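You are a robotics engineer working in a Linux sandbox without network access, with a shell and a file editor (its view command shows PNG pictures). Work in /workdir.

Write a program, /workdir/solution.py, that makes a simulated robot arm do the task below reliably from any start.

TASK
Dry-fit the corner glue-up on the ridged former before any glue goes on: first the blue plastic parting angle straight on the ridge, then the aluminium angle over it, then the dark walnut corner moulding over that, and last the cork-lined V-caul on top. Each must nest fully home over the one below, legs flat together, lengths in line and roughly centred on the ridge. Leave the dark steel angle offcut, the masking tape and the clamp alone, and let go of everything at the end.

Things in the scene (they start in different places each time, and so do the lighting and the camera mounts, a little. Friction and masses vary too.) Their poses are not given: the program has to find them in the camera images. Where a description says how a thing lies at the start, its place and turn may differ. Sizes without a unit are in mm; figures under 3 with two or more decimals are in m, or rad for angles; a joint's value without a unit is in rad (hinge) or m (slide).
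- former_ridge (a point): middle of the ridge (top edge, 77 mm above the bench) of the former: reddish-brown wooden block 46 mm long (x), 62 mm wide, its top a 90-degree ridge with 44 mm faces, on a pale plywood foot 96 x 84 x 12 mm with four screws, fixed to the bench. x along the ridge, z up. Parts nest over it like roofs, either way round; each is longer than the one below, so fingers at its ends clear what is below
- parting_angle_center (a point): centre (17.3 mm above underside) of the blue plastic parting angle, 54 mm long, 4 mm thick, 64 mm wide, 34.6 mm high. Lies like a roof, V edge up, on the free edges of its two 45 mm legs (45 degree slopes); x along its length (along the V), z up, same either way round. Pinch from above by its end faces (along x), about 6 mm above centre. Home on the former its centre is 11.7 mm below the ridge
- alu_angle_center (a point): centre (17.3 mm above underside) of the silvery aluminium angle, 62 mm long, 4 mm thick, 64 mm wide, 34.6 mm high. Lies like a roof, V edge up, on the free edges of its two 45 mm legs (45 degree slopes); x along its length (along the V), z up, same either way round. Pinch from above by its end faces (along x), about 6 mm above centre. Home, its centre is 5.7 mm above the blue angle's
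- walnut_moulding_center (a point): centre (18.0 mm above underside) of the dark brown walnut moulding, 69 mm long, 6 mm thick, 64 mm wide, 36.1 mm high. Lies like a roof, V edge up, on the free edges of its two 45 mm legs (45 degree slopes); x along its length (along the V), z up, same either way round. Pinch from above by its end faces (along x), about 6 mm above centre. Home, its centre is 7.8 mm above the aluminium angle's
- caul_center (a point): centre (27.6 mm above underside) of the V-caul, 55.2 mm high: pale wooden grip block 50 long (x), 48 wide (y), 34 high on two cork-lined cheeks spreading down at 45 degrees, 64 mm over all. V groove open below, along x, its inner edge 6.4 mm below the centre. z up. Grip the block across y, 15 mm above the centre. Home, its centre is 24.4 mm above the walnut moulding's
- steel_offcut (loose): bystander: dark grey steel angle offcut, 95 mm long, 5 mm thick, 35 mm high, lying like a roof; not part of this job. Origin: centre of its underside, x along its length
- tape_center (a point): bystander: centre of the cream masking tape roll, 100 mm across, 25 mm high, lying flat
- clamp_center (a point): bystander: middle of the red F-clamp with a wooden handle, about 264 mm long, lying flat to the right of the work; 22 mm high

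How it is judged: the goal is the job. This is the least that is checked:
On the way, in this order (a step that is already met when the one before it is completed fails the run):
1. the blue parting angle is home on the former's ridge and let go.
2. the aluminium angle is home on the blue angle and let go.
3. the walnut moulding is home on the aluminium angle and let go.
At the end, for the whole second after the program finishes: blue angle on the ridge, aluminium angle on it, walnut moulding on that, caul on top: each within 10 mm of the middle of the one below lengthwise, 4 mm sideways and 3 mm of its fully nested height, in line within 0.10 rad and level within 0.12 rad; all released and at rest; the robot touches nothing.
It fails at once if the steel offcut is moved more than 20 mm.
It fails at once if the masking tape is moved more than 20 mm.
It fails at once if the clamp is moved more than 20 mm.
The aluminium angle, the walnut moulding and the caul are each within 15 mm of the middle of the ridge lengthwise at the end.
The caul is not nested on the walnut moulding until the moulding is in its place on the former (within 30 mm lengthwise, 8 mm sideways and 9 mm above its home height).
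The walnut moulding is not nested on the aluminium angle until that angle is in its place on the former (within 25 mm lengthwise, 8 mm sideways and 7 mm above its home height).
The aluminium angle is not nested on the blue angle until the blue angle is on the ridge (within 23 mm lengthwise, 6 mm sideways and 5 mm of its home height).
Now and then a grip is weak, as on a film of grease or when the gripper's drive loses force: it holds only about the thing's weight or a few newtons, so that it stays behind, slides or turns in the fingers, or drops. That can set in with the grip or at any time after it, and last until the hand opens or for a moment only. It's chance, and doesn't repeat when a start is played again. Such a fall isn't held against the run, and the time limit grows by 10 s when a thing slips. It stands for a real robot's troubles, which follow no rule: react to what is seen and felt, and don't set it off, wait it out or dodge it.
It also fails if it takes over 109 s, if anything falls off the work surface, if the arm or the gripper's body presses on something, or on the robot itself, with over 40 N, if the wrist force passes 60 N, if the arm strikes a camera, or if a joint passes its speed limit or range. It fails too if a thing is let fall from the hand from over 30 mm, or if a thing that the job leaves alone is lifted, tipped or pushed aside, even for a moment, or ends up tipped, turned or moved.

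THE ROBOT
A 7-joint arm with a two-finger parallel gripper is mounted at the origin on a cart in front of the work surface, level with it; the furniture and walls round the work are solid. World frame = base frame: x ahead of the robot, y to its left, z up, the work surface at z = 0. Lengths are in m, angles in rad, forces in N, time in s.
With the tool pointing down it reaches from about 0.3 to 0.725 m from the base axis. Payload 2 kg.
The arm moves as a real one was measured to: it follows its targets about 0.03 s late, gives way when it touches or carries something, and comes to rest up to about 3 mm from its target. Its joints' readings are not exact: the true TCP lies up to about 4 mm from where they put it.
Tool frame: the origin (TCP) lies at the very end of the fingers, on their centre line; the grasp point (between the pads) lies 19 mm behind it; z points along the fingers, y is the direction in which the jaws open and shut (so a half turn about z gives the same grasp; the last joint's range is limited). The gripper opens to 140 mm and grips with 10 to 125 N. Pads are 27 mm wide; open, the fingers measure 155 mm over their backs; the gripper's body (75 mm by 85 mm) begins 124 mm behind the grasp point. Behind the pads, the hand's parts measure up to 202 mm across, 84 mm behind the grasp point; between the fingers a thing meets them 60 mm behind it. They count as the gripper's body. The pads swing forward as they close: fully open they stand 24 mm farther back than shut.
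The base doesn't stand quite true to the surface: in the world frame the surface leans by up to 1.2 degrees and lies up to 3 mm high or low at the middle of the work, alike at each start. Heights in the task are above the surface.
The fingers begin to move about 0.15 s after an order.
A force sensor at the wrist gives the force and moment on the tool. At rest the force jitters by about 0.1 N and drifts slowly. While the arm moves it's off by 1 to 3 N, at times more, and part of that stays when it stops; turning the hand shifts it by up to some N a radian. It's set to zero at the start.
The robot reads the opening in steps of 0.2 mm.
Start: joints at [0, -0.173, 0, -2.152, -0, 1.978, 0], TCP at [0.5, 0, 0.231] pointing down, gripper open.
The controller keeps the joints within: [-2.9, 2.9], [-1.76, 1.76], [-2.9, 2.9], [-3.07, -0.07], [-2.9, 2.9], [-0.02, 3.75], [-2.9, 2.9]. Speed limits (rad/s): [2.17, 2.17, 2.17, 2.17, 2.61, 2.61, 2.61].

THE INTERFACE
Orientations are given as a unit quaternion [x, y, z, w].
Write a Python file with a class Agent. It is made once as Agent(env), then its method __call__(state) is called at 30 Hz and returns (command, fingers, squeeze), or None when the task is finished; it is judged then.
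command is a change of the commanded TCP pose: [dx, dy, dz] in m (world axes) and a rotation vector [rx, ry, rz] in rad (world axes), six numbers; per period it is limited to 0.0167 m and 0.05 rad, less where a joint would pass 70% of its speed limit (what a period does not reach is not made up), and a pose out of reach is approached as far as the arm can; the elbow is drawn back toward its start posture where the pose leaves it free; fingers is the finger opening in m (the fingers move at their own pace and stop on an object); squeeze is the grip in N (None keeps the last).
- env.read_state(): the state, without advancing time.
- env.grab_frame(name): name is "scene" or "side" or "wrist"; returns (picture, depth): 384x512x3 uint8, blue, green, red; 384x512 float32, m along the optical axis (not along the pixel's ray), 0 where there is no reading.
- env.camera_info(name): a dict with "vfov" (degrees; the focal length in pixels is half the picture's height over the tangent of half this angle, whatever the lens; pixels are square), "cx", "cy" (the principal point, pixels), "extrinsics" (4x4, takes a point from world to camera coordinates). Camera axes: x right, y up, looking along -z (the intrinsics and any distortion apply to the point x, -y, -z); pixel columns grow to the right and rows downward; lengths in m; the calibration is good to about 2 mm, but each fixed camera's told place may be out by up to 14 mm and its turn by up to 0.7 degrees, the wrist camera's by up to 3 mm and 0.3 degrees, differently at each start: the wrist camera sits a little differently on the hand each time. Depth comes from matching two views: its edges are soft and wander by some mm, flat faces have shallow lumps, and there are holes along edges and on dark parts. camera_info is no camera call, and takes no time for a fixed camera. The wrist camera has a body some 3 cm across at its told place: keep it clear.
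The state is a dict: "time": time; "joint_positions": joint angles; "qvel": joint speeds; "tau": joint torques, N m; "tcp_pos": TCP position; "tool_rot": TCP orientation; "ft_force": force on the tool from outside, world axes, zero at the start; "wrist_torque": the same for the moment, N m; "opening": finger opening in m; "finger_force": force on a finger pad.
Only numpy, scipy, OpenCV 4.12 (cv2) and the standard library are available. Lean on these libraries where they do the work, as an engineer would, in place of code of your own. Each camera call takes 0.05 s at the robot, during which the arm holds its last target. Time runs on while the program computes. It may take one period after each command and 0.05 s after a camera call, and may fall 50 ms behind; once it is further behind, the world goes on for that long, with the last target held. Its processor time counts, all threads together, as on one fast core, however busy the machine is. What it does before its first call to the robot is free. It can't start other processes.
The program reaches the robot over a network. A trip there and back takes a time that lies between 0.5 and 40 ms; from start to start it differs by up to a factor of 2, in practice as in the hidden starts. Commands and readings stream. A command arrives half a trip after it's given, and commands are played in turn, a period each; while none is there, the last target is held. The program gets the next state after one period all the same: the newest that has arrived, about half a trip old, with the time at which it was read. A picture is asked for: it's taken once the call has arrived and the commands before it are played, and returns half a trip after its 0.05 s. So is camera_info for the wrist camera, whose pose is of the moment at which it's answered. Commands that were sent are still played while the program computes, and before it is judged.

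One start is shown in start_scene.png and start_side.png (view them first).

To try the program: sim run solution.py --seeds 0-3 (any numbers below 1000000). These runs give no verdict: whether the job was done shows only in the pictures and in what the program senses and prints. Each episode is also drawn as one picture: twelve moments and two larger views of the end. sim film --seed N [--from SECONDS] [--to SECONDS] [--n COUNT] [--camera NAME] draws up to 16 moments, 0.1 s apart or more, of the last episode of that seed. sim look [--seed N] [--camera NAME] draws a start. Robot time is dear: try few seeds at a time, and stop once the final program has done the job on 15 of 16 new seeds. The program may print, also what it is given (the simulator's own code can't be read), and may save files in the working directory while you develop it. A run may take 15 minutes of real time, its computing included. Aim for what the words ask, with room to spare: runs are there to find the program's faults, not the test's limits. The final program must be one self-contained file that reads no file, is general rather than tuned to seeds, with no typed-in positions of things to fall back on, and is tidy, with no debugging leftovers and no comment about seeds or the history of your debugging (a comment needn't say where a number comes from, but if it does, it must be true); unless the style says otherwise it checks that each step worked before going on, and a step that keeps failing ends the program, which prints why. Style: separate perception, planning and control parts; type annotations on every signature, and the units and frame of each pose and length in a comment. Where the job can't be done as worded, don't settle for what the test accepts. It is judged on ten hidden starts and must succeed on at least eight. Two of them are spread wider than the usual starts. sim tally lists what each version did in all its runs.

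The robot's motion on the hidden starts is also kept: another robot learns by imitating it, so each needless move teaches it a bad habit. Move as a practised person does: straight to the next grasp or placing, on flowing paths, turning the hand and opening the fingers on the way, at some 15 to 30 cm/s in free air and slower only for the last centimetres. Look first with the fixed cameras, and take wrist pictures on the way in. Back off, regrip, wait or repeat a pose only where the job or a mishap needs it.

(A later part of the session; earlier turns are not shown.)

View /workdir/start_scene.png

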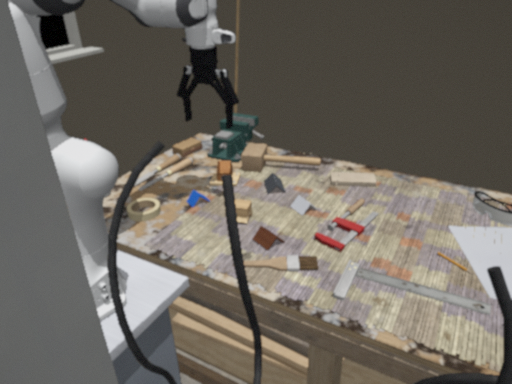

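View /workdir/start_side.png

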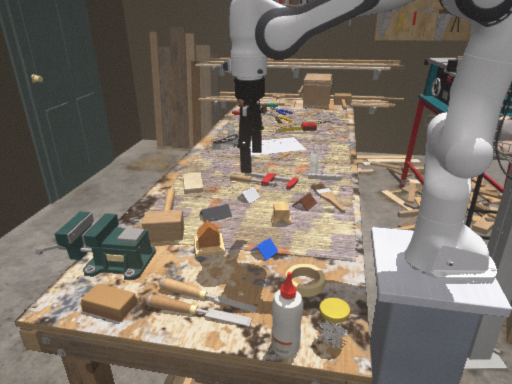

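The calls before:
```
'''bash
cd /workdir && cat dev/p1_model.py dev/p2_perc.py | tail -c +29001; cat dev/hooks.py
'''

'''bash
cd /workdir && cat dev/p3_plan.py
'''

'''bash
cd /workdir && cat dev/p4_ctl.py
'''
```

```text
bench.height(points)
        below = look_up(known, points[..., :2])
        self.hidden = (self.heights > ceiling) & (self.view.depth > 0)
        self.tinted = part.has_tint(tints_of(fitter.tones)) & ((below < LOW_RELIEF) | (self.heights > below + 0.004))
        raised = self.tinted & (self.heights > LOW_RELIEF + 0.002) & (self.heights < ceiling)
        self.raised = raised & (np.linalg.norm(points[..., :2] - near, axis=-1) < 0.075)
        self.centre = np.median(points[self.raised], axis=0)[:2] if self.raised.any() else near

    def _guesses(self, attitude: Array) -> list[Array]:
        """World poses, with the part rotated by `attitude` and lying on the bench, that match the most pixels."""
        view, shape = self.view, self.part.shape
        heights = np.pad(np.where(self.tinted, self.heights, 1.0), self.BORDER, constant_values=1.0)
        slides = 3 * (np.indices((23, 23)).reshape(2, -1).T - 11)       # pixels
        extent = apply(attitude, shape.edges[:, :3])
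        rest = shift(*-(extent.min(0) + extent.max(0))[:2] / 2, -extent[:, 2].min()) @ attitude
        ranked = []
        for yaw in np.arange(0.0, 2 * np.pi, np.pi / 12):
            pose = self.bench.frame(self.centre, yaw) @ rest
            eye = apply(np.linalg.inv(pose), view.pose[:3, 3])
            faces = shape.faces_seen(eye, 0.02)[::2]
            faces = faces[view.contains(view.project(apply(pose, faces[:, :3]))[0], 0)]
            points, squareness = apply(pose, faces[:, :3]), faces[:, 3:] @ eye / np.linalg.norm(eye)
            pixels = np.rint(view.project(points)[0]).astype(int) + slides[:, None] + self.BORDER
            gaps = np.minimum(np.abs(heights[pixels[..., 1], pixels[..., 0]] - self.bench.height(points)), 0.1)
            scores = np.exp(-(gaps * np.maximum(squareness, 0.1) / 0.004) ** 2) @ squareness
            move = view.pose[:2, :2] @ slides[scores.argmax()] * np.linalg.norm(eye) / view.focal
            ranked.append((scores.max(), shift(*move) @ pose))
        return [pose for _, pose in sorted(ranked, key=lambda pair: -pair[0])[:5]]

    def agreement(self, fit: Fit) -> float:
        """How well a fit and the blob cover one another, and the picture bears the fit out; 1 at best."""
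        view, to_own = self.view, np.linalg.inv(fit.pose) @ self.view.pose
        corners = apply(fit.pose, self.part.shape.edges[:, :3])
        if not -0.012 < self.bench.height(corners).min() < 0.025:
            return 0.0
        pixels = view.project(corners)[0]
        low = np.clip(pixels.min(0).astype(int) - 4, 0, np.array(view.depth.shape[::-1]) - 2)
        high = np.clip(pixels.max(0).astype(int) + 5, low + 1, view.depth.shape[::-1])
        area = np.s_[low[1]:high[1], low[0]:high[0]]
        rays = view.rays_at(*np.mgrid[area])
        inside = np.isfinite(self.part.shape.hit(to_own[:3, 3], rays.reshape(-1, 3) @ to_own[:3, :3].T)).reshape(rays.shape[:2])
        purity = (inside & self.tinted[area]).sum() / max((inside & ~self.hidden[area]).sum(), 1)
        cover = (ndimage.binary_dilation(inside) & self.raised[area]).sum() / max(self.raised.sum(), 1)
        faces = fit.faces if fit.seen else 0.8      # depth says nothing of a part that is seen edge-on
        return float(purity * cover * fit.edges * faces)

    def search(self) -> list[Fit]:
        """Fits for each way in which the part may have fallen."""
        fits = []
        for attitude in (np.eye(4), *self.part.tumbles):
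            for guess in self._guesses(attitude):
                fits.append(self.fitter.refine(self.part.shape, guess, 0.02))
                fits.append(self.fitter.refine(self.part.shape, fits[-1].pose, 0.2))
        return fits


class Outlines:
    """Scores a thing's yaw by its edges in a distant picture, where depth is too soft to tell."""
    DIRECTIONS, SPAN = 12, 8        # SPAN: pixels by which the camera's told pose may mislead

    def __init__(self, view: View) -> None:
        self.view = view
        self.tones = np.sqrt(view.colour.astype(np.float32))

    def scores(self, shape: Shape, pose: Array) -> Array:
        """Mean edge strength for the pose turned about its z by each of STAMP_YAWS."""
        half = 40
        centre = self.view.project(pose[None, :3, 3])[0][0]
        patch = cv2.merge([cv2.getRectSubPix(plane, (2 * half + 1,) * 2, tuple(centre)) for plane in cv2.split(self.tones)])
        dx, dy = (cv2.Scharr(patch, -1, *order) / 32 for order in ((1, 0), (0, 1)))
        angles = np.arange(self.DIRECTIONS) * np.pi / self.DIRECTIONS
        across = np.array([np.linalg.norm(dx * np.cos(a) + dy * np.sin(a), axis=2) for a in angles])
        strength = np.tanh(np.maximum(across - np.roll(across, self.DIRECTIONS // 2, 0), 0) )
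        windows = np.lib.stride_tricks.sliding_window_view(strength, (2 * self.SPAN + 1,) * 2, (1, 2))
        scores = []
        for yaw in STAMP_YAWS:
            turned = pose @ turn(z=yaw)
            eye = apply(np.linalg.inv(turned), self.view.pose[:3, 3])
            edges = shape.in_sight(eye, shape.edges)
            pixels = self.view.project(apply(turned, edges[:, :3]))[0]
            along = self.view.project(apply(turned, edges[:, :3] + 0.001 * np.cross(edges[:, 3:6], edges[:, 6:9])))[0] - pixels
            bins = np.rint(np.arctan2(along[:, 0], -along[:, 1]) / np.pi * self.DIRECTIONS).astype(int) % self.DIRECTIONS
            columns, rows = np.clip(np.rint(pixels - centre).astype(int) + half - self.SPAN, 0, 2 * (half - self.SPAN)).T
            scores.append(np.average(windows[bins, rows, columns], 0, np.linalg.norm(along, axis=1)).max())
        return np.array(scores)


class Scene:
    """What is known of the bench and of the things on it."""

    def __init__(self) -> None:
        self.stamps = {kind: Stamps(kind) for kind in KINDS}
        self.bench = Bench(np.zeros(3))
        self.clutter = np.zeros(MAP_SIZE, np.float32)   # m, per cell, height of what is not tracked
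        self.poses: dict[Kind, Array] = {}              # world poses of the former and the loose things
        self.measured: set[Kind] = set()                # those that the wrist camera has confirmed
        self.nested: dict[Part, float] = {}             # the parts that are home: m along the ridge
        self.stack = FORMER.shape                       # the former with those parts, in its frame

    def home(self) -> Array:
        """World pose in which the next part is home: on the top ridge, centred on the top part."""
        return self.poses[FORMER] @ shift([0.0, *self.nested.values()][-1], 0.0, self.stack.top)

    def on_stack(self, pose: Array) -> bool:
        """Whether a part in this world pose rests on the top ridge, however askew."""
        offset = apply(np.linalg.inv(self.home()), pose[:3, 3])
        return bool(np.hypot(*offset[:2]) < 0.04 and -0.0035 < offset[2] < 0.04)

    def _rebuild_stack(self) -> None:
        self.stack = FORMER.shape
        for part, along in self.nested.items():
            self.stack = Shape.union([self.stack, part.shape.moved(shift(along, 0.0, self.stack.top))])

    def add_to_stack(self, part: Part) -> None:
        """Record that the part is home."""
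        self.nested[part] = (np.linalg.inv(self.poses[FORMER]) @ self.poses.pop(part))[0, 3]
        self._rebuild_stack()

    def take_from_stack(self) -> Part:
        """Count the top part as loose again, where it was last seen."""
        part, along = self.nested.popitem()
        self._rebuild_stack()
        self.poses[part] = self.poses[FORMER] @ shift(along, 0.0, self.stack.top)
        return part

    def relief(self, leave_out: Sequence[Kind]) -> Array:
        """Height (m) per map cell of the tracked things, other than those left out."""
        relief = np.zeros(MAP_SIZE, np.float32)
        for kind, pose in self.poses.items():
            if kind not in leave_out:
                near = np.abs(MAP_XY - pose[:2, 3]).max(-1) < 0.07
                skies, to_own = np.c_[MAP_XY[near], np.ones(near.sum())], np.linalg.inv(pose)
                drop = (self.stack if kind is FORMER else kind.shape).hit(apply(to_own, skies), -to_own[:3, 2])
                relief[near] = np.maximum(relief[near], self.bench.height(skies) - drop)
        return relief

    def surroundings(self, part: Part, view: View, ceiling: float) -> Array:
        """Height (m) per map cell of all but the part, from the models and a wrist picture, with a margin."""
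        own = self.relief([kind for kind in KINDS if kind is not part])
        seen = self._map(view, (), ceiling)
        other = (seen.weight > 0.5) & (seen.layers[..., 0] > LOW_RELIEF) & (cv2.dilate(own, np.ones((7, 7), np.uint8)) == 0)
        return np.maximum(cv2.dilate(self.relief([part]), np.ones((5, 5), np.uint8)), other * seen.layers[..., 0])

    def _accept(self, kind: Kind, fit: Fit) -> bool:
        if fit.sound:
            self.poses[kind] = fit.pose
            self.measured.add(kind)
        return fit.sound

    def _map(self, wrist: View, fixed: Sequence[View], ceiling: float) -> HeightMap:
        merged = HeightMap.of(*wrist.cloud(2), self.bench, ceiling, 0.5)
        for view, trust in zip(fixed, (0.1, 0.5)):
            points, colours = view.cloud(1)
            other = HeightMap.of(points, colours, Bench.fit(points, 0.004), ceiling, 1.0)
            merged = merged.merged(other.aligned_to(merged), trust)
        return merged

    def _assign(self, kinds: Sequence[Kind], heights: HeightMap, wrist: View, fixed: Sequence[View]) -> None:
        """Share the map's raised spots out among the things."""
        spots = heights.peaks()
        if len(spots) < len(kinds):
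            raise GiveUp("too few things stand out from the bench")
        table = [[self.stamps[kind].match(heights, self.bench, spot, 5) for spot in spots] for kind in kinds]
        costs = np.array([[match.cost for match in row] for row in table])
        outlines, fitter = [Outlines(view) for view in fixed], Fitter(wrist)
        for row, column in zip(*linear_sum_assignment(costs)):
            kind, rough = kinds[row], table[row][column].pose
            scores = sum(outline.scores(kind.shape, rough) for outline in outlines)
            self.poses[kind] = rough @ turn(z=STAMP_YAWS[scores.argmax()])
            fit = fitter.best(kind.shape, [self.poses[kind], rough], 0.005 if kind is FORMER else 0.1)
            if fit.close and fit.seen > 0.5:
                self._accept(kind, fit)

    def survey(self, wrist: View, fixed: Sequence[View], ceiling: float) -> None:
        """Find all things not yet confirmed; the hand is higher than `ceiling` (m above the bench)."""
        first = not self.poses
        if first:
            self.bench = Bench.fit(wrist.cloud(2)[0], 0.0012)
        kinds = [kind for kind in KINDS if kind not in self.measured]
        heights = self._map(wrist, fixed, ceiling)
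        self._assign(kinds, heights.without(self.relief(kinds)), wrist, fixed)
        if first:
            self.clutter = heights.layers[..., 0] * (heights.weight > 0.3)
        for pose in self.poses.values():
            self.clutter[np.hypot(*(MAP_XY - pose[:2, 3]).transpose(2, 0, 1)) < 0.07] = 0.0

    def find_fallen(self, part: Part, wrist: View, fixed: Sequence[View], ceiling: float, near: Array) -> None:
        """Find a part that fell near world xy `near` (m), as a new rise of its colour on the bench."""
        heights = self._map(wrist, fixed, ceiling)
        known = cv2.dilate(np.maximum(self.relief([part]), self.clutter), np.ones((5, 5), np.uint8))
        new = (heights.layers[..., 0] > LOW_RELIEF + 0.003) & (known < LOW_RELIEF) & part.has_tint(heights.layers[..., 1:3])
        score = cv2.GaussianBlur(heights.weight * new, (0, 0), 5) * np.exp(-np.linalg.norm(MAP_XY - near, axis=-1) / 0.15)
        score[(np.linalg.norm(MAP_XY, axis=-1) > REACH[1]) | (MAP_XY[..., 0] < REACH[0])] = 0.0
        if score.max() == 0:
            raise Mishap("it is nowhere to be seen")
        match = self.stamps[part].match(heights.without(known), self.bench, MAP_XY.reshape(-1, 2)[score.argmax()], 4)
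        self.poses[part] = match.pose

    def measure_loose(self, part: Part, view: View, ceiling: float, suspect: bool) -> bool:
        """Measure a part on the bench in a wrist picture; the fingers are higher than `ceiling` (m above it).

        It is sought in every attitude if it does not plainly stand upright, or is `suspect` of having fallen.
        """
        fitter, heights, expected = Fitter(view), self._map(view, (), ceiling), self.poses[part]
        match = self.stamps[part].match(heights, self.bench, expected[:2, 3], 9)
        if part is ALU:     # the steel offcut looks much the same, but is longer
            rival = self.stamps[STEEL].match(heights, self.bench, match.pose[:2, 3], 7)
            if fitter.refine(STEEL.shape, rival.pose, 0.2).close:
                self.measured.discard(STEEL)
                return False
        fits = [fitter.best(part.shape, [match.pose, expected], 0.2)]
        if part is CAUL:    # its block is nearly square
            fits.append(fitter.refine(part.shape, fits[0].pose @ turn(z=np.pi / 2), 0.2))
        fit = max(fits, key=Fit.merit)
        if not (fit.close and fit.seen > 0.6 and part.has_tint(fit.tint)) or suspect:
            if np.linalg.norm((self.poses[FORMER] - expected)[:2, 3]) < 0.15:
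                self._measure_former(fitter, self.stack)
            known = cv2.dilate(self.relief([part]), np.ones((3, 3), np.uint8))
            blob = Blob(part, fitter, self.bench, known, expected[:2, 3], ceiling)
            if blob.raised.sum() < 100:
                return False
            if blob.agreement(fit) < 0.88:
                fit = max(fits + blob.search(), key=blob.agreement)
            if blob.agreement(fit) < 0.45:
                return False
        self.poses[part] = fit.pose
        self.measured.add(part)
        return True

    def measure_held(self, part: Part, fitter: Fitter, expected: Array) -> Optional[Array]:
        """World pose of a held part, which may have slid or swung from its expected world pose."""
        swing = np.eye(3)[part.jaw_axis]
        guesses = [expected @ shift(z=-slid) @ turn(*swung * swing)
                   for swung in (0.0, 0.35, -0.35, 0.7, -0.7) for slid in (0.0, 0.009, 0.018)]
        fit = fitter.best(part.shape, guesses, 0.3)
        return fit.pose if fit.sound and fit.faces > 0.85 and np.linalg.norm((fit.pose - expected)[:3, 3]) < 0.03 else None

    def _measure_former(self, fitter: Fitter, shape: Shape) -> bool:
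        known = self.poses[FORMER]
        level = make_pose(self.bench.frame(known[:2, 3], heading(known))[:3, :3], known[:3, 3])
        ring = [(r * np.cos(a), r * np.sin(a)) for r in (0.006, 0.013) for a in np.arange(6) * np.pi / 3]
        fit = fitter.best(shape, [level, *(level @ shift(*offset) for offset in ring)], 0.005)
        return abs(fit.pose[2, 3] - known[2, 3]) < 0.007 and self._accept(FORMER, fit)

    def measure_stack(self, fitter: Fitter) -> bool:
        """Measure the former in a wrist picture, and see that the top part is on it and how far along."""
        if not self._measure_former(fitter, self.stack):
            return False
        if self.nested:
            top = list(self.nested)[-1]
            expected = self.home() @ shift(z=-top.shape.top)
            fit = fitter.refine(top.shape, expected, 0.005)
            slid, _, rise = (np.linalg.inv(expected) @ fit.pose)[:3, 3]
            if fit.seen > 0.04 and not (top.has_tint(fit.tint) and abs(rise) < 0.0035):
                return False
            if fit.close and abs(slid) > 0.0015:
                self.nested[top] += slid
                self._rebuild_stack()
        return True

    def measure_on_stack(self, part: Part, view: View) -> bool:
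        """Measure a part that may lie on the stack, and the former under it, in one wrist picture."""
        fitter, home = Fitter(view), self.home()
        guesses = [home @ shift(x) @ turn(x=roll) for roll in (0.0, 0.35, -0.35) for x in (0.0, 0.01, -0.01, 0.02, -0.02)]
        fit = fitter.best(part.shape, guesses, 0.2)
        if not (self.on_stack(fit.pose) and part.has_tint(fit.tint) and self._accept(part, fit)):
            return False
        cover = part.shape.moved(np.linalg.inv(self.poses[FORMER]) @ fit.pose)
        self._measure_former(fitter, Shape(self.stack.solids + cover.solids, FORMER.shape.faces, FORMER.shape.edges))
        return True

import pickle as _pk, time as _tm
_Agent=Agent; LOG={'ticks':[],'pics':[],'fits':[]}
class _Env:
    def __init__(s,e): s.e=e
    def read_state(s): return s.e.read_state()
    def camera_info(s,n):
        s.a=s.e.read_state(); s.i=s.e.camera_info(n); return s.i
    def grab_frame(s,n):
        a=s.e.read_state(); r=s.e.grab_frame(n); LOG['pics'].append({'n':n,'im':r[0],'dp':r[1] if len(LOG['pics'])<45 else None,'info':s.i,'st0':s.a,'st1':a,'st2':s.e.read_state()}); return r
_ref=Fitter.refine
def _refine(s,shape,guess,ts):
    f=_ref(s,shape,guess,ts); nm=[k.name for k in KINDS if k.shape is shape]
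    LOG['fits'].append((len(LOG['pics'])-1,nm[0] if nm else 'stack',guess,f.pose,f.seen,f.faces,f.edges,shape.edges.astype(np.float16),[(x.normals,x.offsets) for x in shape.solids],f.tint)); return f
Fitter.refine=_refine
class Agent(_Agent):
    def __init__(s,env): super().__init__(_Env(env))
    def __call__(s,st):
        t=_tm.process_time()
        try: r=super().__call__(st)
        except Exception:
            import traceback; print(traceback.format_exc()); r=None
        if r is not None: r=FAULT(s,st,r)
        LOG['ticks'].append(dict(st,target=s.arm.target.copy(),trim=s.arm.trim.copy(),cmd=s.arm.commanded.copy(),fingers=s.arm.fingers,cpu=_tm.process_time()-t))
        if r is None or st['time']>105:
            k='%d'%(abs([p for p in LOG['pics'] if p['n']=='scene'][0]['info']['extrinsics'][0,3])*1e7); print('ID',k)
            _pk.dump(LOG,open(f'/workdir/data/r{k}.pkl','wb')); return None
        return r
def FAULT(s,st,r): return r

_mis=misplacement
def misplacement(p,h,*a):
    r=np.linalg.inv(h)@p; r=r@turn(z=np.pi) if r[0,0]<0 else r
    np.linalg.norm(r[:3,3])<.04 and print("  placed",round(LOG['ticks'][-1]['time'],1),(r[:3,3]*1e3).round(1),rotation_vector(r[:3,:3]).round(3)); return _mis(p,h,*a)
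_seat=Arm.seat
def seat(s,g):
    r=yield from _seat(s,g); print('  seat',((s.tool[:3,3]-g[:3])*1e3).round(1),s.force.round(1)); return r
Arm.seat=seat

_pg=plan_grip
def plan_grip(*a):
    g=_pg(*a)
    if g.lift or g.put is not None or abs(g.opening-g.width-.026)>1e-4: print('  grip',g.pick.round(2),round(g.opening-g.width,3),g.lift,g.put is not None)
    return g
```

```text


# ======================================================================================
# Planning
# ======================================================================================
# A waypoint is six numbers in the world frame: the TCP's x, y, z (m), the tool's lean from
# straight down about x and y (rad) and its yaw (rad), which is not wrapped.

PERIOD = 1 / 30
SPEED, ACCELERATION = 0.28, 1.1             # m/s and m/s2 in free air
TURN_SPEED, TURN_ACCELERATION = 1.25, 5.0   # rad/s and rad/s2
WRIST_RANGE = 2.4                           # rad, of the tool's yaw from the arm's direction
CLUTTER_HEIGHT = 0.04                       # m above the bench, of low things that are not tracked
HAND_RADIUS = 0.062                         # m, round the TCP, of the fingertips or what they hold
FINGER_GAPS = (0.013, 0.009, 0.006)         # m, between each pad and the part, by preference
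CLEARANCE = 0.014                           # m, aimed for above the lowest safe height
PAD_WIDTH = 0.027                           # m
FALLEN_LEAN = 0.7                           # rad, beyond which a part has to be righted first
TALL, LEAN_ROOM = 0.06, 0.06                # m: a leaning hand keeps that far from what is that high
POINT_DOWN = turn(x=np.pi)


def tool_pose(waypoint: Array) -> Array:
    """World pose of the tool at a waypoint."""
    return shift(*waypoint[:3]) @ turn(*waypoint[3:5]) @ turn(z=waypoint[5]) @ POINT_DOWN


def waypoint_of(tool: Array, near_yaw: float) -> Array:
    """The waypoint of a world pose of the tool, its yaw within half a turn of near_yaw (rad)."""
    up = -tool[:3, 2]
    lean = np.array([-up[1], up[0]]) / np.sinc(np.arccos(np.clip(up[2], -1, 1)) / np.pi)
    yaw = heading(turn(*-lean) @ tool)
    return np.r_[tool[:3, 3], lean, near_yaw + wrap(yaw - near_yaw)]


def raised(waypoint: Array, height: float) -> Array:
    """The waypoint moved up by `height` (m)."""
    return waypoint + [0, 0, height, 0, 0, 0]


def bearing_of(pose: Array) -> float:
    """Direction (rad) in which a world pose lies from the arm's base."""
    return float(np.arctan2(pose[1, 3], pose[0, 3]))


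def grip_pose(part: Part) -> Array:
    """Pose of the tool in the frame of the part that it grips for stacking."""
    return shift(z=part.tip_height) @ turn(z=(1 - part.jaw_axis) * np.pi / 2) @ POINT_DOWN


def ways_round(tool: Array) -> list[Array]:
    """Waypoints for a world pose of the tool and for its half turns, as far as the wrist allows."""
    bearing = bearing_of(tool)
    ways = [waypoint_of(tool @ turn(z=yaw), bearing) for yaw in (0.0, np.pi)]
    return [way for way in ways if abs(way[5] - bearing) < WRIST_RANGE]


def nearest_way(tool: Array, yaw: float) -> Array:
    """The way round for a world pose of the tool that is the least turn from `yaw` (rad)."""
    return min(ways_round(tool), key=lambda way: abs(way[5] - yaw))


def plan_look(scene: Scene, part: Part, yaw: float, headroom: float) -> Array:
    """Waypoint `headroom` (m) above a part, with the least turning from `yaw` (rad) to there and on to home."""
    def turning(way: Array) -> float:
        return abs(way[5] - yaw) + abs(nearest_way(scene.home() @ grip_pose(part), way[5])[5] - way[5])

    pose = scene.poses[part]
    if lean_of(pose) > FALLEN_LEAN:
        pose = scene.bench.frame(pose[:2, 3], yaw - heading(grip_pose(part))) @ shift(z=-part.underside)
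    look = min(ways_round(pose @ grip_pose(part)), key=turning)
    look[2] = max(pose[2, 3] + part.shape.top + headroom, floor_height(scene, look[None, :2], part)[0] + CLEARANCE)
    return look


def finger_points(width: float, gap: float) -> Array:
    """Points (m, tool frame) of the room that the fingers take, open by `gap` (m) round a part of a width (m)."""
    heights = np.array([0.0, 0.015, 0.03, 0.045, 0.062, 0.07, 0.08, 0.1, 0.125])
    backs = gap + np.interp(heights, [0.062, 0.08], [0.008, 0.032])
    halves = np.interp(heights, [0.062, 0.07], [PAD_WIDTH / 2, 0.019])
    return np.array([[across * half, side * (width / 2 + beyond), -height]
                     for height, back, half in zip(heights, backs, halves) for across in (-1, 0, 1)
                     for side in (-1, 1) for beyond in np.linspace(0.004, back, 4)])


def intrusion(bench: Bench, relief: Array, points: Array) -> float:
    """Summed depth (m) by which world points lie under a relief (m per map cell); 0 if all are clear."""
    return float(np.maximum(look_up(relief, points[:, :2]) + 0.0015 - bench.height(points), 0).sum())


def room_around(scene: Scene, part: Part, height: float) -> Array:
    """Per map cell, the distance (m) to the nearest other thing that is higher than `height` (m)."""
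    relief = np.maximum(scene.relief([part]), cv2.medianBlur(scene.clutter, 3))
    return CELL * cv2.distanceTransform((relief < height).astype(np.uint8), cv2.DIST_L2, 3)


def room_to_lean(tall_room: Array, xy: Array, towards: Array) -> Array:
    """Least distance (m) from tall things of a hand at world xy (m) that leans along a level unit vector."""
    return np.min([look_up(tall_room, xy + distance * towards) for distance in (0.1, 0.16, 0.22, 0.3, 0.38)], axis=0)


def can_lean(tool: Array, tall_room: Array) -> bool:
    """Whether the arm can take a leaning world pose of the tool, clear of tall things."""
    wrist = apply(tool, np.array([0.0, 0.0, -0.4]))
    towards = -tool[:2, 2] / np.linalg.norm(tool[:2, 2])
    return 0.36 < np.linalg.norm(wrist[:2]) < 0.70 and room_to_lean(tall_room, tool[:2, 3], towards) > LEAN_ROOM


def rise_to_touch(bench: Bench, tool: Array, width: float, load: Array) -> float:
    """The rise (m) of a world pose of the tool at which its pads or load (points, m, tool frame) just touch the bench."""
    pads = np.array([[x, y, 0.0] for x in (-PAD_WIDTH / 2, PAD_WIDTH / 2) for y in (-width / 2, width / 2)])
    return float(-bench.height(apply(tool, np.vstack([pads, load]))).min())


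def plan_free_spot(scene: Scene, part: Part, start: Array, lean: float) -> Array:
    """Waypoint on the bench at a free spot near a waypoint, with room to turn the tool by `lean` (rad) about its y.

    The jaws point at the arm's base there, so that the hand leans sideways.
    """
    reach = np.linalg.norm(MAP_XY, axis=-1)
    spots = MAP_XY[(reach > 0.42) & (reach < 0.6) & (MAP_XY[..., 0] > 0.36)]
    spots, sides = np.tile(spots, (2, 1)), np.repeat([np.pi / 2, -np.pi / 2], len(spots))
    yaws = np.arctan2(spots[:, 1], spots[:, 0]) + sides
    leaning = room_to_lean(room_around(scene, part, TALL), spots, -np.sign(lean) * np.c_[np.cos(yaws), np.sin(yaws)])
    merit = (np.minimum(look_up(room_around(scene, part, 0.012), spots), 0.075) + np.minimum(leaning, LEAN_ROOM + 0.025)
             - 0.05 * np.linalg.norm(spots - start[:2], axis=1) - 0.003 * np.abs(yaws - start[5]))
    best = merit.argmax()
    return waypoint_of(scene.bench.frame(spots[best], yaws[best]) @ POINT_DOWN, yaws[best])


@dataclass
class Grip:
    """How to take hold of a part."""
    pick: Array                     # waypoint
    width: float                    # m, between the pads
    opening: float                  # m, of the fingers on the way down
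    lift: float = 0.0               # m, by which the grip is higher on the part than usual
    put: Optional[Array] = None     # waypoint at which to set it down, if this grip will not do for stacking


def plan_put(scene: Scene, part: Part, pick: Array, width: float, lean: float, room_for: float) -> Array:
    """Waypoint that sets down a part gripped at waypoint `pick`, the tool leaning (rad) about its y, with room for a lean (rad)."""
    spot = plan_free_spot(scene, part, pick, room_for)
    put = tool_pose(spot) @ turn(y=lean)
    load = apply(np.linalg.inv(tool_pose(pick)) @ scene.poses[part], part.shape.edges[:, :3])
    return raised(waypoint_of(put, spot[5]), rise_to_touch(scene.bench, put, width, load))


def upright_lean(tool: Array, pose: Array) -> float:
    """The lean (rad) about its y at which the tool holds a part upright, given the world poses of both."""
    up = tool[:3, :3].T @ pose[:3, 2]
    return float(np.arctan2(up[0], -up[2]))


def plan_regrip_on_stack(scene: Scene, part: Part, yaw: float) -> Grip:
    """Grip of a part askew on the stack.  An angle is drawn to the middle, where the fingers clear what is below."""
    pose = scene.poses[part]
    along = apply(np.linalg.inv(pose), scene.home()[:3, 3])[0] if part.jaw_axis == 0 else 0.0
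    opening = min(part.width + 2 * (abs(along) + FINGER_GAPS[0]), 0.14)
    return Grip(nearest_way(pose @ shift(along) @ grip_pose(part), yaw), part.width, opening)


def plan_upright_grip(scene: Scene, part: Part, relief: Array, yaw: float) -> Grip:
    """The plainest grip that clears the relief (m per map cell): at need higher, narrower, off centre or leaning."""
    pose, fingers = scene.poses[part], {gap: finger_points(part.width, gap) for gap in FINGER_GAPS}
    best, tall_room = None, None
    for lean, aside, lift, gap in product((0.0, 0.3, -0.3, 0.6, -0.6), (0.0, 0.008, -0.008), (0.0, 0.005, 0.01), FINGER_GAPS):
        tool = (pose @ shift(z=lift) @ grip_pose(part) @ shift(z=part.tip_height) @ turn(y=lean)
                @ shift(x=aside, z=-part.tip_height))
        if lean:
            tall_room = room_around(scene, part, TALL) if tall_room is None else tall_room
            if not lift or not can_lean(tool, tall_room):
                continue
        depth = intrusion(scene.bench, relief, apply(tool, fingers[gap]))
        if best is None or depth < 0.8 * best[0]:
            best = depth, tool, lean, lift, gap
        if depth == 0:
            break
    _, tool, lean, lift, gap = best
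    if not lean:
        return Grip(nearest_way(tool, yaw), part.width, part.width + 2 * gap, lift)
    pick = nearest_way(tool, bearing_of(tool))
    lean = upright_lean(tool_pose(pick), pose)
    return Grip(pick, part.width, part.width + 2 * gap, put=plan_put(scene, part, pick, part.width, lean, lean))


def plan_righting(scene: Scene, part: Part, relief: Array) -> Grip:
    """Turn a fallen part a quarter turn: grip it leaning one way and set it down leaning the other.

    Where the relief (m per map cell) or the arm leaves no room to lean, it is only moved to a free spot.
    """
    pose = scene.poses[part]
    axis = 0 if abs(pose[2, 0]) < 0.7 else 1
    jaw, width = pose[:3, axis], part.widths[axis]
    down = (jaw * jaw[2] - [0, 0, 1]) / np.sqrt(1 - jaw[2] ** 2)
    straight = make_pose(np.c_[np.cross(jaw, down), jaw, down], apply(pose, np.array([0, 0, part.hubs[axis]])))
    straight = tool_pose(nearest_way(straight, bearing_of(pose)))
    roll = float(np.clip(upright_lean(straight, pose), -np.pi / 2, np.pi / 2))
    pick_lean, put_lean = -0.45 * roll, 0.55 * roll

    def off_bench(tool: Array) -> Array:
        return shift(z=max(rise_to_touch(scene.bench, tool, width, np.zeros((0, 3))) + 0.003, 0.0)) @ tool

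    def depth(tool: Array, gap: float) -> float:
        return intrusion(scene.bench, relief, apply(tool, finger_points(width, gap)))

    tool = off_bench(straight @ turn(y=pick_lean))
    if depth(tool, FINGER_GAPS[-1]) > 0.01 or not can_lean(tool, room_around(scene, part, TALL)):
        tool, put_lean = min((off_bench(shift(z=lift) @ straight) for lift in (0.0, 0.008, 0.016)),
                             key=lambda option: depth(option, FINGER_GAPS[-1])), 0.0
    pick, gap = waypoint_of(tool, bearing_of(pose)), min(FINGER_GAPS, key=lambda option: depth(tool, option))
    return Grip(pick, width, width + 2 * gap, put=plan_put(scene, part, pick, width, put_lean, put_lean or pick_lean))


def plan_grip(scene: Scene, part: Part, view: View, ceiling: float, yaw: float) -> Grip:
    """How to take a part that a wrist picture has just measured, from a hand `ceiling` (m) high at `yaw` (rad)."""
    if scene.on_stack(scene.poses[part]):
        return plan_regrip_on_stack(scene, part, yaw)
    relief = scene.surroundings(part, view, ceiling)
    if lean_of(scene.poses[part]) > FALLEN_LEAN:
        return plan_righting(scene, part, relief)
    return plan_upright_grip(scene, part, relief, yaw)


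@dataclass
class Stroke:
    """A smooth change of waypoint from rest to rest.  Strokes that overlap add up to a curve."""
    change: Array
    start: float        # s from now
    duration: float     # s
    ramp: float         # s spent on speeding up, and again on slowing down

    @staticmethod
    def of(change: Array, speed: float = SPEED, start: float = 0.0, swing: float = 0.0) -> Stroke:
        """The quickest stroke within the limits; the arm's swing about its base (rad) loads the wrist too."""
        length = np.linalg.norm(change[:3])
        angle = max(np.linalg.norm(change[3:] * [1.8, 1.8, 1.0]), 0.87 * abs(change[5] - swing))
        cruise = max(length / speed, angle / TURN_SPEED)
        effort = np.pi / 2 * max(length / ACCELERATION, angle / TURN_ACCELERATION)
        cruise = max(cruise, np.sqrt(effort), 0.12)
        ramp = min(max(effort / cruise, 0.2), cruise)
        return Stroke(change, start, cruise + ramp, ramp)

    @property
    def end(self) -> float:
        """Time (s from now) at which it is over."""
        return self.start + self.duration

    def progress(self, time: Array | float) -> Array:
        """Share of the change that is made by a time (s from now)."""
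        def run_up(t: Array) -> Array:
            within = np.clip(t, 0, self.ramp)
            return (within - self.ramp / np.pi * np.sin(np.pi * within / self.ramp)) / 2 + np.maximum(t - self.ramp, 0)

        cruise, elapsed = self.duration - self.ramp, time - self.start
        return (run_up(elapsed) - run_up(elapsed - cruise)) / cruise


def floor_height(scene: Scene, xy: Array, carried: Optional[Kind]) -> Array:
    """World z (m) that the lowest point of the hand and its load must stay above at each world xy (m)."""
    floor = np.c_[xy, np.ones(len(xy))] @ scene.bench.plane + CLUTTER_HEIGHT
    for kind, pose in scene.poses.items():
        if kind is not carried:
            near = np.linalg.norm(xy - pose[:2, 3], axis=1) < HAND_RADIUS + 0.05
            top = pose[2, 3] + (scene.stack if kind is FORMER else kind.shape).top
            floor[near] = np.maximum(floor[near], top + 0.006)
    return floor


def plan_travel(scene: Scene, start: Array, goal: Array, carried: Optional[Kind], hang: float) -> list[Stroke]:
    """One arc between waypoints, over what is in the way; the load reaches `hang` (m) below the TCP."""
    level = (goal - start) * [1, 1, 0, 1, 1, 1]
    across = Stroke.of(level, swing=np.arctan2(goal[1], goal[0]) - np.arctan2(start[1], start[0]))
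    times = np.arange(0, across.duration + PERIOD, PERIOD)
    share = across.progress(times)
    floor = floor_height(scene, start[:2] + share[:, None] * level[:2], carried) + hang
    sweep = np.linalg.norm(level[:2]) + HAND_RADIUS * abs(level[5])
    under_way = (share * sweep > 0.003) & ((1 - share) * sweep > 0.003)
    crest = max(start[2], goal[2], floor[under_way].max(initial=0.0) + CLEARANCE)
    up, down = (Stroke.of(raised(np.zeros(6), rise)) for rise in (crest - start[2], goal[2] - crest))
    while ((start[2] + up.change[2] * up.progress(times + across.start) < floor) & under_way).any():
        across.start += PERIOD
    down.duration = max(down.duration, 0.8 * across.duration - up.duration / 2)
    down.ramp, down.start = max(down.ramp, down.duration / 2), max(across.end - down.duration, 0.0)
    times += across.start
    while ((start[2] + up.change[2] * up.progress(times) + down.change[2] * down.progress(times) < floor) & under_way).any():
        down.start += PERIOD
    return [up, across, down]


def plan_descent(start: Array, goal: Array, free: float) -> list[Stroke]:
    """Down to a waypoint, lining up within the first `free` (m) of the way."""
    across = Stroke.of((goal - start) * [1, 1, 0, 1, 1, 1])
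    down = Stroke.of(raised(np.zeros(6), goal[2] - start[2]), speed=0.15)
    while -down.change[2] * down.progress(across.end - 0.08) > max(free, 0.001):
        down.start += PERIOD
    return [across, down]


def misplacement(part: Array, home: Array) -> Optional[str]:
    """What keeps a part's world pose from being home, if anything."""
    relative = np.linalg.inv(home) @ part
    for what, amount, limit in (("lengthwise", relative[0, 3], 0.0045), ("sideways", relative[1, 3], 0.003),
                                ("in height", relative[2, 3], 0.0022), ("in line", wrap(heading(relative), np.pi), 0.06),
                                ("in level", lean_of(relative), 0.085)):
        if abs(amount) > limit:
            return f"off {what} by {amount:.4f}"
    return None
```

```text


# ======================================================================================
# Control
# ======================================================================================

Command = tuple[Array, float, float]        # change of the commanded pose, finger opening, squeeze
Steps = Generator[Command, None, Any]
SQUEEZE = 40.0                              # N
BUMP_FORCE = 14.0                           # N, that stops a move
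SEAT_FORCE = 5.0                            # N, with which a part is pressed home
SEAT_SPEED, SEAT_RANGE = 0.025, 0.006       # m/s, and m either side of the expected seat
RING_RATE, RING_DAMPING = 16.0, 0.25        # rad/s and damping ratio of the arm's own swaying
TRIM_LIMIT = np.repeat([0.05, 0.40], 3)    # m and rad
FINGER_DELAY = 0.15                         # s
MAX_ATTEMPTS = 7                            # per part
MAX_MOVES = 5                               # grips in one attempt, those that right a part included


class Arm:
    """Plays strokes, keeps the arm on them and watches the force and the grip."""

    def __init__(self, state: dict[str, Any]) -> None:
        self.state = state
        self.target = waypoint_of(self.tool, 0.0)       # the waypoint to be at now
        self.pace = np.zeros(6)                         # its change in the last period
        self.commanded = self.target.copy()
        self.error = np.zeros(6)                        # target less reading
        self.trim = np.zeros(6)                         # added to the command against a lasting error
        self.strokes: list[Stroke] = []
        self.fingers = state["opening"]                 # m, as ordered
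        self.load: Optional[float] = None               # m, width of the part that is held
        self.held_at: Optional[Array] = None            # m, world xy at which it was last in the fingers

    @property
    def tool(self) -> Array:
        """World pose of the tool, as read."""
        return make_pose(Rotation.from_quat(self.state["tool_rot"]).as_matrix(), self.state["tcp_pos"])

    @property
    def force(self) -> Array:
        """Force on the tool (N, world axes)."""
        return np.array(self.state["ft_force"])

    @property
    def time_left(self) -> float:
        """Time (s) until the strokes under way are over."""
        return max((stroke.end for stroke in self.strokes), default=0.0)

    def _advance(self, since: float, until: float) -> Array:
        return sum((stroke.change * (stroke.progress(until) - stroke.progress(since)) for stroke in self.strokes), np.zeros(6))

    def brake(self) -> None:
        """Drop the strokes and come to rest, the sooner if going down."""
        within = 0.1 if self.pace[2] < -0.001 else 0.25
        self.strokes = [Stroke(self.pace * within / PERIOD, -within, 2 * within, within)]

    def freeze(self) -> None:
        """Drop the strokes and hold the target."""
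        self.strokes, self.pace = [], np.zeros(6)

    def step(self, yielding: bool = False) -> Steps:
        """Play one period, giving way to contact if `yielding`.  Raises Mishap if the load is gone."""
        before, error = self.pace, self.target - 0.2 * self.pace - waypoint_of(self.tool, self.target[5])
        self.pace, after = self._advance(0.0, PERIOD), self._advance(PERIOD, 2 * PERIOD)
        self.target = self.target + self.pace
        for stroke in self.strokes:
            stroke.start -= PERIOD
        self.strokes = [stroke for stroke in self.strokes if stroke.end > 0]
        lead = (RING_DAMPING / (RING_RATE * PERIOD)) * (after + self.pace)
        lead[:3] += (after - self.pace)[:3] / (RING_RATE * PERIOD) ** 2
        if not yielding:
            haste = np.abs(before) / PERIOD / np.repeat([0.08, 0.3], 3)
            self.trim = np.clip(self.trim + 0.13 * error / (1 + haste ** 2), -TRIM_LIMIT, TRIM_LIMIT)
            lead[:3] += 0.7 * np.clip(error - self.error, -0.002, 0.002)[:3]
        self.error, wanted = error, self.target + self.trim + lead
        change = wanted - self.commanded
        change /= max(1.0, np.linalg.norm(change[:3]) / 0.016, np.linalg.norm(change[3:]) / 0.049)
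        rotation = rotation_vector(tool_pose(self.commanded + change)[:3, :3] @ tool_pose(self.commanded)[:3, :3].T)
        self.commanded = self.commanded + change
        yield np.r_[change[:3], rotation], self.fingers, SQUEEZE
        if self.load is not None:
            self.held_at = self.target[:2]
            if self.state["opening"] < self.load - 0.005:
                self.load = None
                self.brake()
                raise Mishap("it slipped from the fingers")

    def play(self, strokes: Sequence[Stroke] = (), until: float = 0.0, guarded: bool = True) -> Steps:
        """Play strokes until `until` (s) of them are left.  If guarded, raises Mishap on a bump."""
        self.strokes += strokes
        limit = max(BUMP_FORCE, np.linalg.norm(self.force) + SEAT_FORCE) if guarded else np.inf
        while self.time_left > until:
            yield from self.step()
            if np.linalg.norm(self.force) > limit:
                self.freeze()
                self.target = waypoint_of(self.tool, self.target[5])
                raise Mishap("the hand bumped into something")

    def arrive(self, strokes: Sequence[Stroke] = ()) -> Steps:
        """Play strokes to their end, and wait for the arm if it has fallen behind."""
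        yield from self.play(strokes)
        for _ in range(8):
            if np.linalg.norm(self.error[:3]) < 0.007 and np.linalg.norm(self.error[3:]) < 0.06:
                return
            yield from self.play([Stroke(np.zeros(6), 0.0, 0.1, 0.05)])
        raise Mishap("the arm cannot get there")

    def grip(self, width: float) -> Steps:
        """Close on a part of a width (m) while the strokes run out, and check that it is there."""
        self.fingers = width - 0.014
        yield from self.play()
        opening = np.inf
        for _ in range(30):
            yield from self.step(yielding=self.state["opening"] < width + 0.006)
            last, opening = opening, self.state["opening"]
            if abs(opening - last) < 0.0005 and (opening < width + 0.002 or self.state["finger_force"] > SQUEEZE / 2):
                break
        if not -0.005 < opening - width < 0.003:
            raise Mishap(f"the fingers closed to {opening * 1000:.0f} mm")
        self.load = width

    def open(self, opening: float, enough: float) -> Steps:
        """Order the fingers to `opening` (m) and wait until they are within `enough` (m) of it."""
        self.load, self.fingers = None, opening
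        for _ in range(45):
            if abs(self.state["opening"] - opening) < enough:
                return
            yield from self.step(yielding=True)
        raise GiveUp("the fingers do not open")

    def seat(self, goal: Array) -> Steps:
        """Lower the load until it bears, which is expected at a waypoint."""
        self.strokes += plan_descent(self.target, raised(goal, SEAT_RANGE), 0.028)
        self.strokes.append(Stroke.of(raised(np.zeros(6), -2 * SEAT_RANGE), SEAT_SPEED, self.time_left - 0.22))
        calm, bearing = [self.force[2]], 0
        push = 0.0
        while self.time_left > 0 and bearing < 2 and push < BUMP_FORCE:
            near = self.target[2] < goal[2] + 1.5 * SEAT_RANGE
            yield from self.step(yielding=near and push > SEAT_FORCE / 2)
            if not near:
                calm.append(self.force[2])
            push = self.force[2] - np.median(calm)
            bearing = bearing + 1 if push > SEAT_FORCE else 0
        self.freeze()


class Job:
    """The order of work: fetch each part, nest it, check it, and mend what goes wrong."""

    def __init__(self, env: Any, scene: Scene, arm: Arm) -> None:
        self.env, self.scene, self.arm = env, scene, arm
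        self.mount = np.eye(4)      # pose of the tool in the wrist camera's frame
        self.lift = 0.0             # m, by which the held part was gripped higher than usual
        self.mishaps = {part: 0 for part in STACK_ORDER}

    def run(self) -> Steps:
        """Do the whole job."""
        view = self._picture("wrist")
        self.mount = np.linalg.inv(view.pose) @ self.arm.tool
        self.scene.survey(view, self._fixed_pictures(), self._ceiling())
        astray = False
        while len(self.scene.nested) < len(STACK_ORDER):
            part = STACK_ORDER[len(self.scene.nested)]
            try:
                yield from self._stack(part, astray)
                astray = False
            except Mishap as mishap:
                print(f"{self.arm.state['time']:.1f} s, {part.name}: {mishap}.")
                astray = True
                self.mishaps[part] += 1
                if self.mishaps[part] >= MAX_ATTEMPTS:
                    raise GiveUp(f"the {part.name} is not home after {MAX_ATTEMPTS} attempts") from mishap
        yield from self.arm.play([Stroke.of(raised(np.zeros(6), 0.06))], guarded=False)
        print("All four parts are nested on the former.")

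    def _picture(self, camera: str) -> View:
        info = self.env.camera_info(camera)     # asked first, as the picture shows the start of its call
        return View(*self.env.grab_frame(camera), info)

    def _fixed_pictures(self) -> list[View]:
        return [self._picture("side"), self._picture("scene")]

    def _ceiling(self) -> float:
        """Height (m above the bench) below which nothing of the hand or its load is seen."""
        return min(float(self.scene.bench.height(self.arm.tool[:3, 3])) - (0.03 if self.arm.load else 0.008), 0.11)

    def _stack(self, part: Part, astray: bool) -> Steps:
        """One attempt at bringing a part home; if `astray`, it may not be where it was last seen."""
        arm, scene, view = self.arm, self.scene, None
        if arm.load is None and astray:
            view = yield from self._find_again(part)
        if arm.load is None and misplacement(scene.poses[part], scene.home()):
            yield from self._fetch(part, view)
        if arm.load is not None:
            yield from self._nest(part)
        scene.add_to_stack(part)
        arm.held_at = None

    def _look_at(self, part: Part) -> Steps:
        """Go above a part, turning the hand and setting the fingers on the way, and measure it; returns the picture."""
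        arm, scene = self.arm, self.scene
        above = plan_look(scene, part, arm.target[5], 0.065 if self.mishaps[part] else 0.04)
        strokes = plan_travel(scene, arm.target, above, None, 0.0)
        yield from arm.play(strokes, until=max(stroke.end for stroke in strokes) / 2)
        arm.fingers = part.width + 2 * FINGER_GAPS[0]
        yield from arm.arrive()
        view = self._picture("wrist")
        if not (scene.on_stack(scene.poses[part]) and scene.measure_on_stack(part, view)
                or scene.measure_loose(part, view, self._ceiling(), suspect=self.mishaps[part] > 0)):
            raise Mishap("it is not where it was expected")
        return view

    def _fetch(self, part: Part, view: Optional[View]) -> Steps:
        """Grip a part for stacking.  It is measured on the way in, unless `view` has just done so from right above."""
        arm, scene = self.arm, self.scene
        for _ in range(MAX_MOVES):
            xy = scene.poses[part][:2, 3]
            if view is None or np.linalg.norm(xy - arm.target[:2]) > 0.04 or arm.target[2] < floor_height(scene, xy[None], part)[0]:
                view = yield from self._look_at(part)
            grip = plan_grip(scene, part, view, self._ceiling(), arm.target[5])
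            yield from arm.open(grip.opening, 0.02)
            top = scene.poses[part][2, 3] + part.shape.top + 0.005
            if self.mishaps[part]:
                top = max(top, floor_height(scene, xy[None], part)[0])
            free = arm.target[2] - top if grip.put is None else 0.0
            yield from arm.play(plan_descent(arm.target, grip.pick, free), until=FINGER_DELAY)
            yield from arm.grip(grip.width)
            if grip.put is None:
                self.lift = grip.lift
                return
            print(f"{arm.state['time']:.1f} s, {part.name}: it lies badly and is set down afresh.")
            yield from self._set_down(part, grip.put)
            view = None
        raise GiveUp(f"the {part.name} cannot be laid so that it can be gripped for stacking")

    def _nest(self, part: Part) -> Steps:
        """Carry the held part to the stack, line it up by sight, press it home, let go and check."""
        arm, scene = self.arm, self.scene
        grip = shift(z=self.lift) @ grip_pose(part)
        hang = grip[2, 3] - part.underside
        above = nearest_way(scene.home() @ grip, arm.target[5])
        above[2] = scene.home()[2, 3] + hang + 0.022
        yield from arm.arrive(plan_travel(scene, arm.target, above, part, hang))
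        view = self._picture("wrist")
        fitter, tool = Fitter(view), view.pose @ self.mount
        held = scene.measure_held(part, fitter, tool @ np.linalg.inv(grip))
        if held is None:
            yield from self._put_aside(part)
            raise Mishap("it cannot be made out in the fingers")
        if not scene.measure_stack(fitter):
            yield from self._inspect_stack(part, above)
            raise Mishap("the stack cannot be made out under it")
        goals = [waypoint_of(scene.home() @ turn(z=yaw) @ np.linalg.inv(held) @ tool, above[5]) for yaw in (0.0, np.pi)]
        goal = min(goals, key=lambda way: abs(way[5] - above[5]))
        yield from arm.seat(goal)
        if arm.tool[2, 3] > goal[2] + 0.003:    # it bears early: it has slid in the fingers, or is caught
            fault = self._fault(part)
            if fault:
                yield from self._inspect_stack(part, above)
                if arm.load is not None and self.mishaps[part] % 2:     # every other time it is gripped afresh
                    yield from self._put_aside(part)
                raise Mishap(f"it is caught, {fault}")
        yield from arm.open(part.width + 2 * FINGER_GAPS[0], 0.008)
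        fault = self._fault(part)
        if fault:
            raise Mishap(f"it is {fault}")

    def _fault(self, part: Part) -> Optional[str]:
        """Look at the part under the hand and say what keeps it from being home, if anything."""
        if not self.scene.measure_on_stack(part, self._picture("wrist")):
            return "not on the stack"
        return misplacement(self.scene.poses[part], self.scene.home())

    def _find_again(self, part: Part) -> Steps:
        """Look for a part from above where it was last held; returns the wrist picture if that has measured it."""
        arm, scene = self.arm, self.scene
        arm.fingers = max(arm.fingers, part.width + 2 * FINGER_GAPS[0])
        yield from arm.play(guarded=False)
        yield from arm.open(arm.fingers, 0.01)
        strayed = arm.held_at is not None and np.linalg.norm(arm.held_at - arm.target[:2]) > 0.06
        lost_at = arm.held_at if strayed else arm.target[:2]
        height = max(floor_height(scene, lost_at[None], None)[0] + CLEARANCE, 0.06 + 0.025 * self.mishaps[part])
        lookout = nearest_way(shift(*lost_at, height) @ turn(z=arm.target[5]) @ POINT_DOWN, arm.target[5])
        if strayed:
            yield from arm.arrive(plan_travel(scene, arm.target, lookout, None, 0.0))
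        elif height > arm.target[2] + 0.005:
            yield from arm.play([Stroke.of(raised(np.zeros(6), height - arm.target[2]))], guarded=False)
        view = self._picture("wrist")
        by_stack = np.linalg.norm(scene.home()[:2, 3] - lost_at) < 0.08
        if by_stack and scene.measure_on_stack(part, view):
            return view
        found = scene.measure_loose(part, view, self._ceiling(), suspect=True)
        if not found and part in scene.measured:
            scene.find_fallen(part, view, self._fixed_pictures(), self._ceiling(), lost_at)
            found = scene.measure_loose(part, view, self._ceiling(), suspect=True)
        elif not found:
            scene.survey(view, self._fixed_pictures(), self._ceiling())
        if by_stack and scene.nested and not self._top_is_home(view, if_unseen=True):
            raise Mishap("its fall has disturbed the stack")
        return view if found else None

    def _top_is_home(self, view: View, if_unseen: bool) -> bool:
        """Check the top part in a wrist picture; if it is out of place, it counts as loose again."""
        scene = self.scene
        top = scene.take_from_stack()
        home = not misplacement(scene.poses[top], scene.home()) if scene.measure_on_stack(top, view) else if_unseen
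        if home:
            scene.add_to_stack(top)
        else:
            print(f"{self.arm.state['time']:.1f} s, {top.name}: it has been knocked out of place.")
            self.mishaps[top] += 1
        return home

    def _inspect_stack(self, part: Part, above: Array) -> Steps:
        """Look at the stack from beside a waypoint above it; set the held part down if the one below needs redoing."""
        arm, scene = self.arm, self.scene
        aside = above + np.r_[0.085 * tool_pose(above)[:2, 0], 0.03, 0, 0, 0]
        yield from arm.play(plan_travel(scene, arm.target, aside, part, part.tip_height - part.underside + self.lift))
        view = self._picture("wrist")
        if scene.nested and not self._top_is_home(view, if_unseen=False):
            yield from self._put_aside(part)
            arm.held_at = scene.home()[:2, 3]
        elif not scene.nested and not scene.measure_stack(Fitter(view)):
            scene.measured.discard(FORMER)
            scene.survey(view, self._fixed_pictures(), self._ceiling())

    def _set_down(self, part: Part, goal: Array) -> Steps:
        """Set the held part on the bench at a waypoint, let go and rise clear."""
        arm, scene = self.arm, self.scene
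        yield from arm.arrive(plan_travel(scene, arm.target, raised(goal, 0.05), part, 0.04))
        yield from arm.seat(goal)
        yield from arm.open(arm.load + 2 * FINGER_GAPS[0], 0.008)
        scene.poses[part] = scene.bench.frame(goal[:2], goal[5] - heading(grip_pose(part))) @ shift(z=-part.underside)
        yield from arm.play([Stroke.of(raised(np.zeros(6), 0.06))], guarded=False)

    def _put_aside(self, part: Part) -> Steps:
        """Set the held part down at a free spot, unless the fingers show that it has already gone."""
        for _ in range(8):
            yield from self.arm.step()
        spot = plan_free_spot(self.scene, part, self.arm.target, 0.0)
        yield from self._set_down(part, raised(spot, part.tip_height - part.underside + self.lift + 0.005))


class Agent:
    """Plays the job, one command per call."""

    def __init__(self, env: Any) -> None:
        self.env, self.scene = env, Scene()
        self.arm: Optional[Arm] = None
        self.steps: Optional[Steps] = None

    def __call__(self, state: dict[str, Any]) -> Optional[Command]:
        if self.arm is None:
            self.arm = Arm(state)
            self.steps = Job(self.env, self.scene, self.arm).run()
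        self.arm.state = state
        try:
            return next(self.steps, None)
        except GiveUp as reason:
            print(f"Stopped: {reason}.")
            return None
```

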